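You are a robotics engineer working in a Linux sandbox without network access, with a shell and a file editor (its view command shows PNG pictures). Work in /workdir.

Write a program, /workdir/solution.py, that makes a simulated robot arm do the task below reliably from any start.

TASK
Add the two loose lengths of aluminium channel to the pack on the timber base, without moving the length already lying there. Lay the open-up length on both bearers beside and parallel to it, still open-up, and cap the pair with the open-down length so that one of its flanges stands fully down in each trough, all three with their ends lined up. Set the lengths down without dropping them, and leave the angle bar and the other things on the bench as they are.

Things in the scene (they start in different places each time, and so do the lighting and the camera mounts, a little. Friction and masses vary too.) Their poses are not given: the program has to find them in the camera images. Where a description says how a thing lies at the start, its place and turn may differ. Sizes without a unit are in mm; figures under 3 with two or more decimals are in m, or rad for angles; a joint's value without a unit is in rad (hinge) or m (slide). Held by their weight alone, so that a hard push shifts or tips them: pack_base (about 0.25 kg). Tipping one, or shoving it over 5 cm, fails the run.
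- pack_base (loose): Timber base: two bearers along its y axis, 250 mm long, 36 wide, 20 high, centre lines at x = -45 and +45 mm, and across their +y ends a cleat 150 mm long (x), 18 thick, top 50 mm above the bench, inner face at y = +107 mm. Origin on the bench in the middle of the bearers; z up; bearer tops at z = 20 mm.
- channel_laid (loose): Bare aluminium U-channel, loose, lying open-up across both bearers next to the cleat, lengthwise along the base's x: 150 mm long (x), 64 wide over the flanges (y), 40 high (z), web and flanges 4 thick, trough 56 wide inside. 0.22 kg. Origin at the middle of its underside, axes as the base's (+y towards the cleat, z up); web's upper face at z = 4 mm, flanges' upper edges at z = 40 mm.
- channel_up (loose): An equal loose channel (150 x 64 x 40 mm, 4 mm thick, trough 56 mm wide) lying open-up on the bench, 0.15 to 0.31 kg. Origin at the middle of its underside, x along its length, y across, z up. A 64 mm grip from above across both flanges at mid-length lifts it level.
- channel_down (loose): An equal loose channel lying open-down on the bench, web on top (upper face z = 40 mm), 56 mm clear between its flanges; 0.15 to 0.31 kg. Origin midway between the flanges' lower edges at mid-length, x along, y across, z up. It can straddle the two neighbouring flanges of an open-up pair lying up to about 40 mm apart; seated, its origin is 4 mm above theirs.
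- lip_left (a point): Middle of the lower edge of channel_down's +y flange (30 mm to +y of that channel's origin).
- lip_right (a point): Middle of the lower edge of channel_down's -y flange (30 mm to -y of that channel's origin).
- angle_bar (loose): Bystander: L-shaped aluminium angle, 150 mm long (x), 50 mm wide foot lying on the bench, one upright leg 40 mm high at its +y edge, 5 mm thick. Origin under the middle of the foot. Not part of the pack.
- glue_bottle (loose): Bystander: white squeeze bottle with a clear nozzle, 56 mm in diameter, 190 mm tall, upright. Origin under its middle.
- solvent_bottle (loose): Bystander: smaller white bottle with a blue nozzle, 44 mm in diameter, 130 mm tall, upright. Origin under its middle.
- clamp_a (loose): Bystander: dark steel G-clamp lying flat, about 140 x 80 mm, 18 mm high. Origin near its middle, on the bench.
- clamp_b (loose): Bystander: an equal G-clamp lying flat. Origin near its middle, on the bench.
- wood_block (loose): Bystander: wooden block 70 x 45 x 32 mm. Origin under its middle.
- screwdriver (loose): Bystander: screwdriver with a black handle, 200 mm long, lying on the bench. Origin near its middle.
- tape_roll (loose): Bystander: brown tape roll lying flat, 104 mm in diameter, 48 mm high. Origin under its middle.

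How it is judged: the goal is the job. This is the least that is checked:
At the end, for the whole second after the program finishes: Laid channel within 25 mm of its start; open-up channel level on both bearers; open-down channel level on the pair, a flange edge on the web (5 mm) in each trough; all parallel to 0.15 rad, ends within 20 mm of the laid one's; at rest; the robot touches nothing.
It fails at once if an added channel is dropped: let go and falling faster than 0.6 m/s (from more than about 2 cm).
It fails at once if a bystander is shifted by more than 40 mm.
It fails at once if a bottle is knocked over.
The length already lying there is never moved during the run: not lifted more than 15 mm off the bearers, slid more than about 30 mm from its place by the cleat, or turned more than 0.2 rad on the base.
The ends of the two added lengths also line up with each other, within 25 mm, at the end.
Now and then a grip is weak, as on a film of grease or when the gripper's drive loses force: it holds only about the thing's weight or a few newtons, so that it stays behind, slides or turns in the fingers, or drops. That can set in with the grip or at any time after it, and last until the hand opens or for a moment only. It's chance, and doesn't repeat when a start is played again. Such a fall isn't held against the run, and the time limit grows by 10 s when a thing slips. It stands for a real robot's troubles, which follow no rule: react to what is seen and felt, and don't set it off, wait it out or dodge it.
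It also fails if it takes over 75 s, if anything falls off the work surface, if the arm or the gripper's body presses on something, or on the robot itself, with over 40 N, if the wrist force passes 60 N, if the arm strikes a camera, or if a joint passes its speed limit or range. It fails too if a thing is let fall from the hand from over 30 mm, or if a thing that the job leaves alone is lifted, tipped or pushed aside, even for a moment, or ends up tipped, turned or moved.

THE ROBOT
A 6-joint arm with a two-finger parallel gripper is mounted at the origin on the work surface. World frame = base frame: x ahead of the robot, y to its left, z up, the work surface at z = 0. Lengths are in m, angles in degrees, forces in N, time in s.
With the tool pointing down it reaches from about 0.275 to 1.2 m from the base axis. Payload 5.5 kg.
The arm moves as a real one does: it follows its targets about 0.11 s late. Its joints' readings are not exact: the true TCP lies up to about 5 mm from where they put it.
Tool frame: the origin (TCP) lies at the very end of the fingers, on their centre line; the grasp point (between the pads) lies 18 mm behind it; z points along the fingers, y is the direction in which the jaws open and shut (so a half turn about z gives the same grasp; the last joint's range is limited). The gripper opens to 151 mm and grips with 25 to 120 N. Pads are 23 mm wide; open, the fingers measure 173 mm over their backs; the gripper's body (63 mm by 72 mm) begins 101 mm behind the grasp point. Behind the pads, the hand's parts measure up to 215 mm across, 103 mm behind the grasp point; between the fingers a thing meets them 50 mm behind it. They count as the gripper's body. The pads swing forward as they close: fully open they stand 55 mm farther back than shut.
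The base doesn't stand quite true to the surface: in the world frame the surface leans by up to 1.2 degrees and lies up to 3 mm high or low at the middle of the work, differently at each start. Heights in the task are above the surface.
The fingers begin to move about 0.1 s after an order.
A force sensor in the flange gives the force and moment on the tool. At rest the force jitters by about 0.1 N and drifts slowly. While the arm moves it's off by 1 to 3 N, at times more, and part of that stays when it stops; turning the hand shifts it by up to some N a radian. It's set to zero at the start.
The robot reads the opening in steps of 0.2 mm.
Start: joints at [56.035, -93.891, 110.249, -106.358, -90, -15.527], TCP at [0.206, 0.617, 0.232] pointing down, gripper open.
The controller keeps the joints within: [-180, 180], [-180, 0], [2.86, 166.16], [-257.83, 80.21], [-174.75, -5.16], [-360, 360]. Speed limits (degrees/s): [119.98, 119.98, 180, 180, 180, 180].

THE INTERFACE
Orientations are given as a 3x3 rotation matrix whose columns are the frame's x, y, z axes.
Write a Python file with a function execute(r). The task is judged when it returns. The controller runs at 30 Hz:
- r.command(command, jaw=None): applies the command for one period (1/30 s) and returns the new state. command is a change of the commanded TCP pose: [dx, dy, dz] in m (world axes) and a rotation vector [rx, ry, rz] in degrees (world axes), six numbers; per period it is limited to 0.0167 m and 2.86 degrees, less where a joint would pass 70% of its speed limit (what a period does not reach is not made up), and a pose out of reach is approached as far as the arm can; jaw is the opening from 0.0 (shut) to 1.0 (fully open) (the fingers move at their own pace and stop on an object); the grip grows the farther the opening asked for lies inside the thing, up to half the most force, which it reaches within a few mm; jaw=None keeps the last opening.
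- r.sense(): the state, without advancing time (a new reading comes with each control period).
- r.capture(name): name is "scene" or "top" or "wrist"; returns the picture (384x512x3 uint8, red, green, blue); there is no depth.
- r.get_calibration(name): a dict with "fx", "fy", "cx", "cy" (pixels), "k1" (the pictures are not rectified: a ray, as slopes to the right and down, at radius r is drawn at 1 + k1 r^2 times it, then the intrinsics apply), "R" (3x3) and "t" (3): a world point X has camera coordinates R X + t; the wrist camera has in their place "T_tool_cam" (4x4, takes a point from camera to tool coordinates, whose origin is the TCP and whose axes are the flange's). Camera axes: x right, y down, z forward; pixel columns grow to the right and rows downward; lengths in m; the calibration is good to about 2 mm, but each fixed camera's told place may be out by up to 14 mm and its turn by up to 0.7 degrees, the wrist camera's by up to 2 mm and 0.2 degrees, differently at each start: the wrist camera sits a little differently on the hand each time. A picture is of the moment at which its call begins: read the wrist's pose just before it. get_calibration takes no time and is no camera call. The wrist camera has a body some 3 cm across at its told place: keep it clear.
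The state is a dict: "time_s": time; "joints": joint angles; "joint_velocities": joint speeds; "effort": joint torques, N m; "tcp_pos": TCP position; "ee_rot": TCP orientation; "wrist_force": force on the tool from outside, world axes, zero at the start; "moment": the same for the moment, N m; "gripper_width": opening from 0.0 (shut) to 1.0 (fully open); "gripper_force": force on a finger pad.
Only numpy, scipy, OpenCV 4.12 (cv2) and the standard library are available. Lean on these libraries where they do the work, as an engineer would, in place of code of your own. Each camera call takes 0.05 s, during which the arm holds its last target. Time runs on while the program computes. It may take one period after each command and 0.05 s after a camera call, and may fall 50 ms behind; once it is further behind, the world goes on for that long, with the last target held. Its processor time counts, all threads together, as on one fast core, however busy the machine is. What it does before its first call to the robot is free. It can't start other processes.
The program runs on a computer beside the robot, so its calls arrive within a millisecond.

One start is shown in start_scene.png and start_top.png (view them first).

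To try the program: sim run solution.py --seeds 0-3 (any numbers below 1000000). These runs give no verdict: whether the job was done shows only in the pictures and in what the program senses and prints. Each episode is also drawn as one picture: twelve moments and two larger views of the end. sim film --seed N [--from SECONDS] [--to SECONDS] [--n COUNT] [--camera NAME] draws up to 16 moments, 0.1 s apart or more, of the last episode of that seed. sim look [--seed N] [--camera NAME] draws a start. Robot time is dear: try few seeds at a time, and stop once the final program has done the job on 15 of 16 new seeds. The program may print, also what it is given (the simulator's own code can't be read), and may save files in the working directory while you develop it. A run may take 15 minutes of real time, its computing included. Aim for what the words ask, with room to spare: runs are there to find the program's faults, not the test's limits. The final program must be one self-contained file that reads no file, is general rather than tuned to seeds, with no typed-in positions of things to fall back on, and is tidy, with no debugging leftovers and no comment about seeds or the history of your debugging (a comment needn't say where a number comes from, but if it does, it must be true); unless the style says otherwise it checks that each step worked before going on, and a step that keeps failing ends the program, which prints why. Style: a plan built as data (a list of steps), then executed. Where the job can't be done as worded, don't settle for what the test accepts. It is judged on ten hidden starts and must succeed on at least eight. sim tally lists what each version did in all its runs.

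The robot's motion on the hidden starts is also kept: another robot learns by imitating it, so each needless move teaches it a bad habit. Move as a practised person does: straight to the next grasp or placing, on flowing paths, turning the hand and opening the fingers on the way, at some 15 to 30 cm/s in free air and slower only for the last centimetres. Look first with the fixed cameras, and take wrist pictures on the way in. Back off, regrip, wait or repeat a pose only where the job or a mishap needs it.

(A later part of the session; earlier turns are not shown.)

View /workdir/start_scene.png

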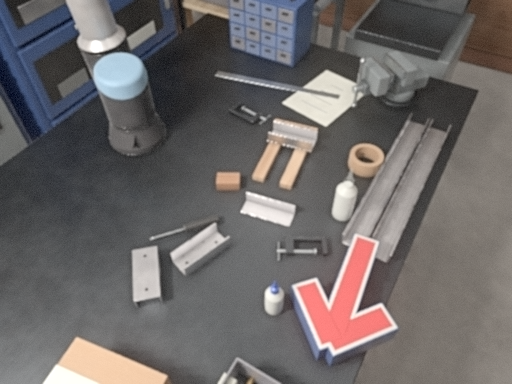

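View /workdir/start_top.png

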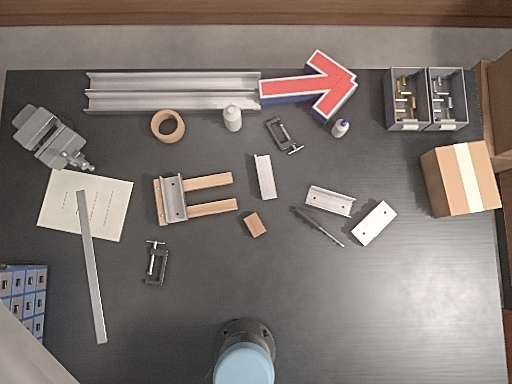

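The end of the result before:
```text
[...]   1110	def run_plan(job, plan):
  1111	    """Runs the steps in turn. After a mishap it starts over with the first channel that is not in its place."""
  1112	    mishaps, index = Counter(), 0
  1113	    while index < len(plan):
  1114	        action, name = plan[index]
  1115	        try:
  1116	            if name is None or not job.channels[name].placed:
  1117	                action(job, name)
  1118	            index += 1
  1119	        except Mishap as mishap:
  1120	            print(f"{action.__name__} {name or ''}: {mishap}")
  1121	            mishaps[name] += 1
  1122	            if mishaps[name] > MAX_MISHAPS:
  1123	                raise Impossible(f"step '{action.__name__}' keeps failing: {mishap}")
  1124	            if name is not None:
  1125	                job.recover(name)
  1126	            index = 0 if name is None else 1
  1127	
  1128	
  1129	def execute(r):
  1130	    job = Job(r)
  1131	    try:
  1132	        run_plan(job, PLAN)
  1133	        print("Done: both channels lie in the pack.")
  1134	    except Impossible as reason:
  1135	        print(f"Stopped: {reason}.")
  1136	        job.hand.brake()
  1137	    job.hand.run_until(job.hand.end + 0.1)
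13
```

```bash
cd /workdir; sed -n 263,600p solution.py
```

```bash
cd /workdir; sed -n 600,880p solution.py; awk 'length>120{print NR": "$0}' solution.py
```

```text
                * ((slope[:, 1:-1] >= slope[:, :-2]) & (slope[:, 1:-1] >= slope[:, 2:]))).argmax(1) + 1
        a, b, c = (slope[np.arange(len(peak)), peak + k] for k in (-1, 0, 1))
        error = (offsets[peak + 1] + np.clip(0.25 * (c - a) / np.maximum(2 * b - a - c, 1e-3), -0.5, 0.5)) / spread
        trust = np.clip((b * spread - 4) / 16, 0, 1)

        in_cam = view.to_cam @ T
        R = in_cam[:3, :3]
        jac = cv2.projectPoints(shape.points[index] @ R.T, np.zeros(3), in_cam[:3, 3].copy(), view.K, view.dist)[1]
        jac = np.einsum("ni,nij->nj", normal, jac[:, :6].reshape(-1, 2, 6))
        jac = np.c_[jac[:, 3:] @ R, jac[:, :3] @ R, smear] / spread[:, None]
        away = inv(T) @ prior
        pull = np.r_[away[:3, 3], cv2.Rodrigues(away[:3, :3])[0][:, 0], 0.004 - swelling]
        step = np.zeros(7)
        for width in np.geomspace(reach, 0.5, 5):
            weight = trust / (1 + ((error - jac @ step) / width) ** 2) ** 2
            step = np.linalg.solve(jac.T * weight @ jac + stiffness, jac.T @ (weight * error) + stiffness @ pull)
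        move = np.eye(4)
        move[:3, :3], move[:3, 3] = cv2.Rodrigues(step[3:6])[0], step[:3]
        T, swelling = T @ move, swelling + step[6]
    return T, np.average(trust * np.exp(-0.5 * ((error - jac @ step) / 0.8) ** 2), weights=1.1 - backed[index])


def find_holes(view):
    """Pixels of small dark spots that have bright metal all round them."""
    radius = HOLE_R * view.K[0, 0] / (view.eye[2] - HEIGHT)
    spots = cv2.GaussianBlur(view.metal, (0, 0), 1.3 * radius) - cv2.GaussianBlur(view.metal, (0, 0), 0.6 * radius)
    v, u = np.nonzero((spots == cv2.dilate(spots, np.ones((5, 5)))) & (spots > 6) & (view.free > 0))
    if not len(u):
        return np.zeros((0, 2))
    uv = np.c_[u, v].astype(float)
    angles = np.arange(12) * np.pi / 6
    ring = view.sample(uv[:, None] + (1.4 * radius + 1) * np.c_[np.cos(angles), np.sin(angles)])
    depth = ring.min(1) - view.smooth[v, u]
    best = np.argsort(-depth)[:30]
    return uv[best[depth[best] > 12]]


def hole_pairs(view, holes, shape, z, slack):
    """Level poses at height z that put the channel's holes on two of the spots."""
    if len(holes) < 2:
        return
    for a, b in itertools.combinations(view.on_level(holes, z + shape.hole_z), 2):
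        if abs(np.linalg.norm(a - b) - 2 * HOLE_X) < slack:
            yield pose(np.r_[(a + b)[:2] / 2, z], np.arctan2(*(b - a)[1::-1]))


def timber_beside(view, T):
    """Share of timber colour where the bearers would run out on the channel's -y side."""
    points = [(x, y, 0) for x in (-BEARER_X, BEARER_X) for y in np.linspace(-0.17, -0.07, 10)]
    red, green, blue = view.sample(view.project(apply(T, points))[None], view.image)[0].astype(float).T
    return np.mean((red > 1.12 * blue + 5) & (green > blue) & (red > 110))


def find_bottle(view, radius, shoulder, blue_cap, channels):
    """Foot of the best match to a white upright bottle, by the direction of its edges and its colours."""
    gradient = cv2.Sobel(view.metal, cv2.CV_32F, 1, 0) + 1j * cv2.Sobel(view.metal, cv2.CV_32F, 0, 1)
    doubled = gradient ** 2 / (np.abs(gradient) ** 2 + 45.0 ** 2)      # the same for either sign of contrast
    doubled = np.dstack([doubled.real, doubled.imag]).astype(np.float32)
    colour = cv2.blur(view.image, (3, 3)).astype(np.float32)
    blueness = colour[..., 2] - colour[..., 0]

    v, u = np.nonzero((cv2.erode(view.smooth, np.ones((3, 3))) > 85) & (np.abs(blueness) < 45))
    feet = view.on_level(np.c_[u, v], shoulder / 2) * [1, 1, 0]
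    feet = feet[(np.linalg.norm(feet, axis=1) < 0.95) & (feet[:, 0] > 0.25) & (np.abs(feet[:, 1]) < 0.6)]
    for T in channels:
        feet = feet[(np.abs(apply(inv(T), feet)[:, :2]) > [LENGTH / 2 + 0.015, WIDTH / 2 + 0.015]).any(1)]
    feet = feet[::1 + len(feet) // 30000]
    low, high = view.project(feet), view.project(feet + [0, 0, shoulder])
    lean = np.angle((high - low) @ [1, 1j])[:, None]

    arc, ring, side = np.linspace(-1.3, 1.3, 8), np.arange(8) * np.pi / 4, np.linspace(0.1, 1, 5)
    turn = np.r_[np.pi + arc, arc, np.full(5, np.pi / 2), np.full(5, -np.pi / 2), ring]
    height = np.r_[np.zeros(8), np.ones(8), side, side, np.full(8, 1.2)]
    size = np.r_[np.ones(26), np.full(8, 0.42)] * radius
    size = view.K[0, 0] * size / (apply(view.to_cam, feet)[:, 2:] - height * shoulder)
    cos, sin = np.cos((lean + turn).astype(np.float32)), np.sin((lean + turn).astype(np.float32))
    outline = low[:, None] + height[:, None] * (high - low)[:, None] + size[..., None] * np.dstack([cos, sin])
    edge = view.sample(outline, doubled)
    score = np.average(edge[..., 0] * (cos * cos - sin * sin) + edge[..., 1] * 2 * sin * cos, axis=1,
                       weights=np.r_[np.ones(16), np.full(10, 0.5), np.full(8, 1.2)])      # bars have straight sides too
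    score -= 0.5 * np.mean(view.sample(outline, blueness) < -35, axis=1)                   # the tape roll is round too
    cap = view.sample((low + 1.25 * (high - low))[None], blueness)[0]
    score += (0.4 if blue_cap else -0.4) * np.clip(cap / 30, 0, 1)
    return feet[score.argmax()] if score.max() > 0.3 else None


def apart(A, B, distance=WIDTH):
    return np.linalg.norm((A - B)[:2, 3]) > distance


def find_channels(view):
    """Poses of the laid channel (+y towards the cleat), the open-up and the open-down one."""
    holes = find_holes(view)

    def matches(shape, z):
        fits = (refine(view, shape, T, (0.01, 0.01, 0.004, 0.005, 0.005, 0.1), reaches=(2, 1.5))
                for T in hole_pairs(view, holes, shape, z, 0.008))
        return [fit for fit in fits if fit[1] > 0.5]

    on_base = [(T @ turn, score) for T, score in matches(OPEN_UP, BEARER_TOP) for turn in (np.eye(4), HALF_TURN)
               if timber_beside(view, T @ turn) > 0.6]
    if not on_base:
        raise Mishap("no channel is to be seen on the timber base")
    laid = max(on_base, key=lambda fit: fit[1])[0]
    pairs = [(a + b, up, down) for (up, a), (down, b) in itertools.product(matches(OPEN_UP, 0), matches(OPEN_DOWN, 0))
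             if apart(up, down) and apart(up, laid) and apart(down, laid)]
    if not pairs:
        raise Mishap("the two loose channels are not both to be seen")
    return (laid, *max(pairs, key=lambda pair: pair[0])[1:])


TILTS = sorted(itertools.product((0, -0.25, 0.25), (0, -0.3, 0.3, -0.6, 0.6)), key=np.linalg.norm)


def find_fallen(view, shape, bench, others, tilts):
    """Best fit for a channel that lies anywhere in the picture, perhaps propped up at one of the pitches and rolls."""
    holes = find_holes(view)
    taken = view.project(np.vstack([apply(T, [(-HOLE_X, 0, s.hole_z), (HOLE_X, 0, s.hole_z)]) for s, T in others]))
    holes = holes[np.linalg.norm(holes[:, None] - taken, axis=2).min(1) > 4]
    starts = []
    for z in bench + np.array([0.0, 0.02, 0.04, 0.06]):
        starts += [T for T in hole_pairs(view, holes, shape, z, 0.005) if all(apart(T, S, 0.012) for S in starts)]
    middle = pose((0, 0, shape.hole_z))
    best = None, 0.0
    for pitch, roll in tilts:
        for T in starts[:8]:
            T = align(view, shape, T @ middle @ pose(pitch=pitch, roll=roll) @ inv(middle), 0.008)
            T, score = refine(view, shape, T, (0.02, 0.02, 0.03, 0.2, 0.2, 0.2), others, (8, 6, 4, 2.5, 2))
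            rests = T[2, 3] + 0.012 > bench + LENGTH / 2 * abs(T[2, 0]) + WIDTH / 2 * abs(T[2, 1])
            if score > best[1] and rests and all(np.linalg.norm((T - S)[:3, 3]) > 0.012 for _, S in others):
                best = T, score
        if best[1] > 0.88:
            break
    return best


# ---------------------------------------------------------------- motion

class Mishap(Exception):
    """A step did not work, but another try may."""


class Impossible(Exception):
    """The job cannot be finished from here."""


class Move(NamedTuple):
    """A change of the hand's six coordinates at even speed over the span, its start and stop eased over the ramp."""
    change: np.ndarray
    start: float
    span: float
    ramp: float = RAMP

    @property
    def end(self):
        return self.start + self.span + self.ramp

    def at(self, t):
        def eased(t):
            u = np.clip(t / self.ramp, 0, 1)
            return self.ramp * (u ** 3 - u ** 4 / 2) + np.maximum(t - self.ramp, 0)
        t = np.asarray(t)[..., None] - self.start
        return self.change * (eased(t) - eased(t - self.span)) / self.span


def vertical(dz, start, speed, ramp=RAMP):
    return Move(np.array([0, 0, dz, 0, 0, 0]), start, max(abs(dz) / speed, 0.01), ramp)


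class Hand:
    """Follows a sum of moves. Its frame is the tool's turned z up, so that a level hand has no pitch or roll."""

    def __init__(self, r):
        self.r = r
        self.state = r.sense()
        self.commanded = self.pose
        self.origin = coords(self.commanded)
        self.drift = np.eye(4)
        self.moves = []
        self.now = 0.0
        self.sent_at = self.state["time_s"] - PERIOD
        self.opening = STROKE
        self.forces = deque([0.0], maxlen=12)

    @property
    def pose(self):
        T = np.eye(4)
        T[:3, :3], T[:3, 3] = self.state["ee_rot"], self.state["tcp_pos"]
        return T @ DOWN

    @property
    def width(self):
        return self.state["gripper_width"] * STROKE

    @property
    def firm(self):
        return self.state["gripper_force"] > FIRM_GRIP

    @property
    def goal(self):
        return self.origin + sum(move.change for move in self.moves)

    @property
    def end(self):
        return max([self.now] + [move.end for move in self.moves])

    @property
    def slowing(self):
        """When the last of the present moves begins to slow: a move started then carries its speed on."""
        return max([self.now] + [move.end - move.ramp for move in self.moves])

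    @property
    def push(self):
        """The sudden rise in upward force on the hand."""
        return self.forces[-1] - np.median(self.forces)

    def path(self, t, extra=()):
        return self.origin + sum((move.at(t) for move in (*self.moves, *extra)), np.zeros(np.shape(t) + (6,)))

    def step(self, lead=0.0):
        """Runs one control period."""
        self.now += np.clip(self.state["time_s"] - self.sent_at, PERIOD, PERIOD + CAPTURE_TIME)
        self.sent_at = self.state["time_s"]
        self.origin = self.origin + sum(move.change for move in self.moves if move.end <= self.now)
        self.moves = [move for move in self.moves if move.end > self.now]
        q = self.path(self.now + lead)
        shift = q[:3] - self.commanded[:3, 3]
        turn = Rotation.from_matrix(pose(q[:3], *q[3:])[:3, :3] @ self.commanded[:3, :3].T).as_rotvec(degrees=True)
        x, y = self.commanded[:2, 3]
        last_joint = turn[2] - np.degrees((x * shift[1] - y * shift[0]) / (x * x + y * y))
        share = 1 / max(1, np.linalg.norm(shift) / 0.015, np.linalg.norm(turn) / 2.8, abs(last_joint) / 3.7)
        self.commanded[:3, 3] += share * shift
        self.commanded[:3, :3] = Rotation.from_rotvec(share * turn, degrees=True).as_matrix() @ self.commanded[:3, :3]
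        before = self.pose
        self.state = self.r.command(np.r_[share * shift, share * turn], self.opening / STROKE)
        self.drift = before @ inv(self.pose)
        self.forces.append(self.state["wrist_force"][2])

    def run_until(self, t):
        while self.now < t:
            self.step()

    def capture(self, name):
        """A picture and the hand's pose at it. The step before runs ahead to bridge the pause."""
        self.step(lead=CAPTURE_TIME / 2)
        T, image = self.pose, self.r.capture(name)
        self.state = self.r.sense()
        return T, image

    def brake(self, ramp=0.25):
        """Eases to a stop; but a descent stops at once, where the arm is."""
        q = self.path(self.now)
        speed = (q - self.path(self.now - 0.01)) / 0.01
        if speed[2] < 0:
            q[2], speed[2] = self.pose[2, 3], 0.0
        last = Move(speed * ramp, self.now - ramp, ramp, ramp)
        self.origin, self.moves = q - last.at(self.now), [last]

    def stop_at_contact(self):
        """Takes the target, which runs ahead of the arm, back up to where the arm is."""
        self.origin, self.moves = self.path(self.now), []
        self.origin[2] = self.pose[2, 3] + 0.0003

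    def lower(self, direction, free, felt=0.0):
        """Carries on in the direction for the free distance, then slowly for the felt one."""
        for distance, speed in ((free, ENTRY_SPEED), (felt, FEEL_SPEED)):
            if distance:
                self.moves.append(Move(np.r_[distance * direction, 0, 0, 0], self.slowing, distance / speed))

    def meets_something(self, until, force):
        """Runs until the time, or stops where the fingers are pushed back by this force."""
        while self.now < until:
            self.step()
            if self.push > force:
                self.stop_at_contact()
                return True
        return False

    def coords_for(self, T):
        """The coordinates of a pose, with the yaw counted on from the present goal."""
        q, yaw = coords(T), self.goal[3]
        q[3] = yaw + wrap(q[3] - yaw)
        q[4:] = np.clip(q[4:], -MAX_TILT, MAX_TILT)
        return q

    def steer(self, T):
        """Blends in the change that makes the present moves end at this pose."""
        change = self.coords_for(T) - self.goal
        span = max(np.linalg.norm(change[:3]) / 0.10, np.linalg.norm(change[3:]) / 0.6, 0.01)
        self.moves.append(Move(change, self.now, span))

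    def line_up(self, T):
        """Steers to the pose; a change too big to blend into the descent that follows is finished first."""
        change = self.coords_for(T) - self.goal
        self.steer(T)
        if np.linalg.norm(change[:3]) > 0.006 or np.linalg.norm(change[3:]) > 0.06:
            self.run_until(self.end - RAMP / 2)

    def turn_needed(self, T):
        """The turn to a pose; endless if that would wind the last joint up too far."""
        q = self.coords_for(T)
        return abs(q[3] - self.goal[3]) if abs(np.arctan2(q[1], q[0]) - q[3]) < 1.6 * np.pi else np.inf


def bottle_clearance(path, bottles, grip=None):
    """Least distance from the bottles of the hand, and the channel in it, at each point of a path."""
    h = (WIDTH + APPROACH_PLAY if grip is None else WIDTH) / 2
    parts = [(0, 0.012, h + FINGER, 0.007),     # middle in x, half length, half width, lower face: fingers,
             (0, 0.024, h + 0.033, 0.060),      # links,
             (0, 0.040, 0.050, 0.110),          # body,
             (0.07, 0.045, 0.030, 0.205)]       # camera
    if grip is not None:
        parts.append((grip[0, 3], LENGTH / 2, WIDTH / 2 + abs(grip[1, 3]), grip[2, 3]))
    least = np.full(len(path), np.inf)
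    for foot, radius, shoulder, height in bottles:
        offset = ((foot[:2] - path[:, :2]) @ [1, 1j]) * np.exp(-1j * path[:, 3])
        for (x, half_x, half_y, low), (r, top) in itertools.product(parts, ((radius, shoulder + 0.015), (0.013, height))):
            beside = np.hypot(np.maximum(np.abs(offset.real - x) - half_x, 0), np.maximum(np.abs(offset.imag) - half_y, 0))
            least = np.minimum(least, np.maximum(beside - r, path[:, 2] + low - foot[2] - top))
    return least


def travel(hand, target, height, bottles, grip=None):
    """Starts the shortest flowing path to the target pose, at the height or above, that keeps clear of the bottles."""
    start, end = hand.goal, hand.coords_for(target)
    change = (end - start) * [1, 1, 0, 1, 1, 1]
    distance = np.linalg.norm(change[:2])
    sideways = np.array([-change[1], change[0], 0, 0, 0, 0]) / max(distance, 1e-6)
    wanted = min(0.03, bottle_clearance(np.array([start, end]), bottles, grip).min() - 0.003)

    def route(bend, over, turn_delay):
        """A path that bows out sideways, keeps this much higher from end to end, and turns the hand this much later."""
        cruise = max(start[2], end[2], height + over if distance > 0.05 else 0)
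        too_low = max(min(cruise, start[2] + over + HOVER) - hand.path(hand.now)[2] - 0.04, 0)
        leave = hand.now + too_low / LIFT_SPEED
        span = max(np.hypot(distance, 2 * bend) / TRAVEL_SPEED,
                   np.linalg.norm(change[3:]) / TURN_SPEED + turn_delay, 0.05)
        sink = vertical(end[2] - cruise, 0, SINK_SPEED)
```

```text
        sink = vertical(end[2] - cruise, 0, SINK_SPEED)
        sink_at = leave + span + TRAVEL_RAMP - RAMP - max(sink.span - over / SINK_SPEED, 0)
        return [vertical(cruise - start[2], hand.slowing, LIFT_SPEED),
                Move(change * [1, 1, 0, 0, 0, 0], leave, span, TRAVEL_RAMP),
                Move(change * [0, 0, 0, 1, 1, 1], leave + turn_delay, span - turn_delay, TRAVEL_RAMP),
                Move(bend * sideways, leave, span / 2, TRAVEL_RAMP),
                Move(-bend * sideways, leave + span / 2, span / 2, TRAVEL_RAMP),
                sink._replace(start=max(sink_at, hand.now))]

    best, most = None, -np.inf
    for option in sorted(itertools.product((0, -0.04, 0.04, -0.08, 0.08, -0.13, 0.13), (0, 0.07, 0.14), (0, 0.5)),
                         key=lambda option: abs(option[0]) + 2 * option[1] + 0.06 * option[2]):
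        moves = route(*option)
        path = hand.path(np.linspace(hand.now, max(move.end for move in moves), 50), moves)
        if option[0] and np.linalg.norm(path[:, :2], axis=1).min() < 0.33:
            continue
        clearance = bottle_clearance(path, bottles, grip).min()
        if clearance > most:
            best, most = moves, clearance
        if clearance >= wanted:
            break
    hand.moves += [move for move in best if move.change.any()]


# ---------------------------------------------------------------- the job

class Grasp(NamedTuple):
    """Where the pads close on a channel: across both flanges, or on one flange alone."""
    x: float = 0.0
    y: float = 0.0
    tip: float = TIP_HEIGHT
    width: float = WIDTH

    @property
    def frame(self):
        """The hand's pose in the channel's frame."""
        return pose((self.x, self.y, self.tip - retraction(self.width)))

    @property
    def fingers(self):
        """Points that the open fingers pass through, in the channel's frame."""
        across = (self.width + APPROACH_PLAY) / 2 + np.linspace(0, FINGER, 3)
        return np.array(list(itertools.product(self.x + np.linspace(-0.012, 0.012, 5), self.y + np.r_[-across, across],
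                                               self.tip + np.linspace(0.003, 0.06, 8))))


GRASPS = [Grasp(x) for x in sorted(np.arange(-5, 6) * 0.011, key=abs)]      # best first
FLANGE_GRASPS = [Grasp(x, s * (WIDTH - WALL) / 2, width=WALL) for x in (0, 0.03, -0.03) for s in (-1, 1)]
SHALLOW_GRASPS = [Grasp(x, tip=0.026) for x in (0, 0.025, -0.025, 0.05, -0.05)]


@dataclass
class Channel:
    shape: Shape
    pose: np.ndarray                # where it lies, or last lay
    close_up: bool = False          # that pose comes from a wrist picture
    grasp: Grasp = Grasp()
    grip: np.ndarray = None         # its pose in the hand's frame, while it is held
    fell: bool = False              # it lies where it fell, perhaps against other things
    blocked: tuple = ()             # where grasps have failed since it came to lie there
    placed: bool = False


class Job:
    """What is known of the scene, and the steps that act on it."""

    def __init__(self, r):
        self.hand = Hand(r)
        self.home = self.hand.pose
        self.cal = {name: r.get_calibration(name) for name in ("top", "wrist")}
        self.channels = {}
        self.bottles = []
        self.overhead_error = np.zeros(3)
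        self.normals = np.array([0, 0, 30.0])       # weighted sum of the bench normals measured

    # -- seeing

    @property
    def bench(self):
        return self.channels["laid"].pose[2, 3] - BEARER_TOP

    @property
    def normal(self):
        return self.normals / np.linalg.norm(self.normals)

    def wrist_view(self, T):
        return View(self.cal["wrist"], T @ DOWN, self.hand.width, self.hand.drift)

    def others(self, name, T):
        """The other channels' shapes and poses while the hand is at T."""
        return [(c.shape, c.pose if c.grip is None else T @ c.grip) for key, c in self.channels.items() if key != name]

    def points_in_sight(self, name, view=None, T=None):
        """How much of a channel's outline the wrist camera can see; none counts without one of its holes."""
        if view is None:
            T = self.hand.pose
            view = self.wrist_view(T)
        channel = self.channels[name]
        index = view.outline(channel.shape, channel.pose, self.others(name, T))[0]
        return len(index) if channel.shape.on_hole[index].sum() >= 6 else 0

    def look(self, *names):
        """Takes a wrist picture and corrects the poses of these channels. Returns the names of those found."""
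        T, image = self.hand.capture("wrist")
        view = self.wrist_view(T).load(image)
        return {name for name in names
                if (self.track if self.channels[name].grip is None else self.track_held)(name, view, T)}

    def track(self, name, view, T):
        """Corrects a lying channel's pose. One picture tells its tilt poorly, so those lying flat share the bench's."""
        channel, others = self.channels[name], self.others(name, T)
        count = self.points_in_sight(name, view, T)
        if count < (MIN_POINTS if channel.close_up else 1.5 * MIN_POINTS):
            return False
        radius = 0.012 if channel.close_up else 0.040
        height_doubt, tilt_doubt = (0.0015, 0.02) if channel.close_up and not channel.fell else (0.007, 0.04)
        loose = (0.01, 0.01, height_doubt, tilt_doubt, tilt_doubt, 0.05)
        found, score = refine(view, channel.shape, align(view, channel.shape, channel.pose, radius, others), loose, others)
        if score < GOOD_FIT:        # it may have been knocked aside
            starts = (turned_like(S, channel.pose)
                      for S in hole_pairs(view, find_holes(view), channel.shape, channel.pose[2, 3], 0.006)
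                      if not apart(S, channel.pose, 0.05) and all(apart(S, other, 0.02) for _, other in others))
            found, score = max((refine(view, channel.shape, S, loose, others) for S in starts),
                               key=lambda fit: fit[1], default=(None, 0))
        if score < GOOD_FIT:
            return False
        if found[:3, 2] @ self.normal > np.cos(FLAT):
            self.normals += found[:3, 2] * max(count - 40, 0) * (not channel.fell)
            found = refine(view, channel.shape, levelled(found, self.normal),
                           (0.01, 0.01, height_doubt, 0.001, 0.001, 0.05), others, (3, 2))[0]
        if not channel.close_up:
            self.correct_survey((found - channel.pose)[:3, 3])
        channel.pose, channel.close_up = found, True
        return True

    def correct_survey(self, shift):
        """The overhead camera's error at one channel holds for the things around it as well."""
        self.overhead_error += shift
        for channel in self.channels.values():
            if not channel.close_up:
                channel.pose = pose(shift) @ channel.pose
        for foot, *_ in self.bottles:
            foot += shift

    def track_held(self, name, view, T):
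        """Corrects a held channel's pose in the hand. Between flat pads it can only slide, or turn about their axis."""
        channel, others = self.channels[name], self.others(name, T)
        loose, pads = (0.01, 0.003, 0.01, 0.004, 0.1, 0.01), pose((0, 0, 0.02))
        found, score = refine(view, channel.shape, T @ channel.grip, loose, others, held=True)
        for pitch, drop in itertools.product((0, -0.15, 0.15, -0.3, 0.3, -0.5, 0.5), (0.005, 0.018)):
            if score > GOOD_FIT:
                break
            self.hold(name)
            start = T @ pose((0, 0, -drop)) @ pads @ pose(pitch=pitch) @ inv(pads) @ channel.grip
            found, score = refine(view, channel.shape, align(view, channel.shape, start, 0.012), loose, others,
                                  (10, 8, 5, 3, 2), held=True)
        if score <= GOOD_FIT:
            return False
        before = (T @ channel.grip)[:3, 2]
        if found[:3, 2] @ before > np.cos(FLAT):
            found = refine(view, channel.shape, levelled(found, before),
                           (0.01, 0.003, 0.01, 0.002, 0.004, 0.005), others, (2.5, 2), held=True)[0]
        channel.grip = inv(T) @ found
        return True

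    # -- where things belong

    def seat(self, name):
        laid, up = levelled(self.channels["laid"].pose, self.normal), self.channels["up"].pose
        if name == "up":
            return laid @ pose((0, -WIDTH - GAP, 0))
        x, y, z, yaw = coords(inv(laid) @ up)[:4]
        return laid @ pose((x / 2, y / 2, z / 2 + WALL), wrap(yaw, np.pi) / 2)

    def in_place(self, name):
        x, y, z, yaw, pitch, roll = coords(inv(self.seat(name)) @ self.channels[name].pose)
        across = -0.009 < y < GAP + 0.003 if name == "up" else abs(y) < 0.024 and self.in_place("up")
        return across and abs(x) < 0.012 and abs(z) < 0.004 and abs(wrap(yaw, np.pi)) < 0.07 and np.hypot(pitch, roll) < 0.06

    def room_for(self, name, grasp):
        """Whether the fingers would be clear of the base and the other channels."""
        fingers = apply(self.channels[name].pose, grasp.fingers)
        solids = [(shape.boxes, T) for shape, T in self.others(name, None)] + [(TIMBER, self.channels["laid"].pose)]
        return not any((np.abs(apply(inv(T), fingers)[:, None] - boxes.mean(1)) < np.ptp(boxes, axis=1) / 2 + 0.002)
                       .all(2).any() for boxes, T in solids)

    def choose_grasp(self, name):
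        """The best grasp, if any, that has not failed and has room for the fingers and, beside the bottles, the hand."""
        channel = self.channels[name]
        best, most = None, -np.inf
        for grasp in GRASPS + (FLANGE_GRASPS if channel.shape is OPEN_UP else []) + SHALLOW_GRASPS:
            T = channel.pose @ grasp.frame
            if any(np.linalg.norm(T[:3, 3] - place) < 0.022 for place in channel.blocked) or not self.room_for(name, grasp):
                continue
            room = min(bottle_clearance(coords(T)[None], self.bottles)[0], BOTTLE_ROOM)
            if room > most and (grasp in GRASPS or most < 0.003):
                best, most = grasp, room
            if most == BOTTLE_ROOM:
                break
        return best

    def hand_over(self, seat, grip, height=0.0):
        """The hand's pose that holds a channel so gripped at the height above the seat, the nearer way round."""
        return min((seat @ pose((0, 0, height)) @ turn @ inv(grip) for turn in (np.eye(4), HALF_TURN)),
                   key=self.hand.turn_needed)

    # -- steps

    def survey(self, _):
        view = View(self.cal["top"]).load(self.hand.r.capture("top"))
        poses = find_channels(view)
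        self.channels = {name: Channel(shape, T)
                         for name, shape, T in zip(("laid", "up", "down"), (OPEN_UP, OPEN_UP, OPEN_DOWN), poses)}
        for radius, shoulder, height, blue_cap in BOTTLES:
            foot = find_bottle(view, radius, shoulder, blue_cap, poses)
            if foot is not None:
                self.bottles.append((foot, radius, shoulder, height))

    def reach(self, name):
        """Brings the open fingers to just above the channel, correcting their aim on the way."""
        hand, channel = self.hand, self.channels[name]
        grasp = self.choose_grasp(name)
        if grasp is None:
            self.push_clear(name)
            raise Mishap("it lay too close to its neighbour to be gripped, and has been pushed along")
        channel.grasp = grasp
        above = min((pose((0, 0, HOVER)) @ channel.grasp.frame @ turn for turn in (np.eye(4), HALF_TURN)),
                    key=lambda above: hand.turn_needed(channel.pose @ above))
        travel(hand, channel.pose @ above, self.bench + TRAVEL_HEIGHT, self.bottles)
        arrival, next_look, seen = hand.slowing, hand.now, False
        while hand.now < arrival - 2 * PERIOD:
            hand.step()
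            if hand.pose[2, 3] > self.bench + BEARER_TOP + HEIGHT + 0.005:
                hand.opening = grasp.width + APPROACH_PLAY
            if not next_look < hand.now < arrival - 0.2:
                continue
            if not seen and not apart(hand.pose, channel.pose, 0.14) and self.points_in_sight(name) > 45:
                seen = name in self.look(name)
            elif not self.channels["laid"].close_up and self.points_in_sight("laid") > 75:
                self.look("laid")
            else:
                continue
            hand.steer(channel.pose @ above)
            next_look = hand.now + 0.3
        hand.opening = grasp.width + APPROACH_PLAY
        if not seen:
            if not any(self.look(name) for _ in range(5)):
                raise Mishap("it is not where it was last seen")
            hand.line_up(channel.pose @ above)

    def straddle(self, name):
        """Lowers the fingers astride it, with a last look. Around a fallen channel they feel their way."""
        hand, channel = self.hand, self.channels[name]
        felt, force = (HEIGHT - channel.grasp.tip, TOUCH_FORCE + 1) if channel.fell else (0.0, BUMP_FORCE)
        lined_up = hand.end
        hand.lower(-channel.pose[:3, 2], HOVER - felt, felt)
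        hand.run_until(lined_up - PERIOD)
        before, bottom = channel.pose, hand.goal
        if not (self.look(name) or self.look(name)) or apart(before, channel.pose, 0.008):
            raise Mishap("it is not where it was last seen")
        hand.steer(channel.pose @ inv(before) @ pose(bottom[:3], *bottom[3:]))
        if hand.meets_something(hand.end - 0.15, force):
            channel.blocked, channel.fell = (*channel.blocked, bottom[:3]), True
            raise Mishap("a finger came down on something")

    def grip(self, name):
        hand, channel = self.hand, self.channels[name]
        width, deadline = channel.grasp.width, hand.now + 0.85
        closed = max(width - SQUEEZE, 0)
        while not (hand.firm and hand.width < width + 0.002):
            if hand.now > deadline:
                if abs(hand.width - width) > 0.002:
                    channel.blocked += (hand.goal[:3],)
                raise Mishap("the fingers have no firm hold of it")
            hand.opening = max(hand.opening - CLOSING_SPEED * PERIOD, closed)
            hand.step()
        hand.opening = closed
        x, y, z, yaw, pitch, _ = coords(inv(hand.pose) @ channel.pose)
        channel.grip = pose((x, np.copysign(channel.grasp.y, y), z), np.pi * round(yaw / np.pi), pitch)

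    def lift(self, name):
209:         seen = (u > 4) & (u < 507) & (v > 4) & (v < 379) & (self.free[v, u] > 0) & (stretch[:, 0] > 0.15 * stretch.max())
342:                        weights=np.r_[np.ones(16), np.full(10, 0.5), np.full(8, 1.2)])      # bars have straight sides too
579:         for (x, half_x, half_y, low), (r, top) in itertools.product(parts, ((radius, shoulder + 0.015), (0.013, height))):
580:             beside = np.hypot(np.maximum(np.abs(offset.real - x) - half_x, 0), np.maximum(np.abs(offset.imag) - half_y, 0))
717:         found, score = refine(view, channel.shape, align(view, channel.shape, channel.pose, radius, others), loose, others)
777:         return across and abs(x) < 0.012 and abs(z) < 0.004 and abs(wrap(yaw, np.pi)) < 0.07 and np.hypot(pitch, roll) < 0.06
787:         """The best grasp, if any, that has not failed and has room for the fingers and, beside the bottles, the hand."""
792:             if any(np.linalg.norm(T[:3, 3] - place) < 0.022 for place in channel.blocked) or not self.room_for(name, grasp):
881:         """Starts the lift and sees that the channel comes along; if the grip fails, it is put back to be gripped anew."""
889:             if hand.firm and abs(channel.grip - gripped)[2, 3] < 0.006 and channel.grip[:3, 2] @ gripped[:3, 2] > np.cos(0.1):
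922:         """Starts down, measures the channel against the pack once more when the hand has stopped going sideways, and sets it down."""
1054:         neighbour = min((T for _, T in self.others(name, None)), key=lambda T: np.linalg.norm((T - channel.pose)[:2, 3]))
1066:         for way, speed in ((along * (stroke + np.sign(stroke) * 0.007), 0.03), (-along * np.sign(stroke) * 0.004, 0.03)):
```

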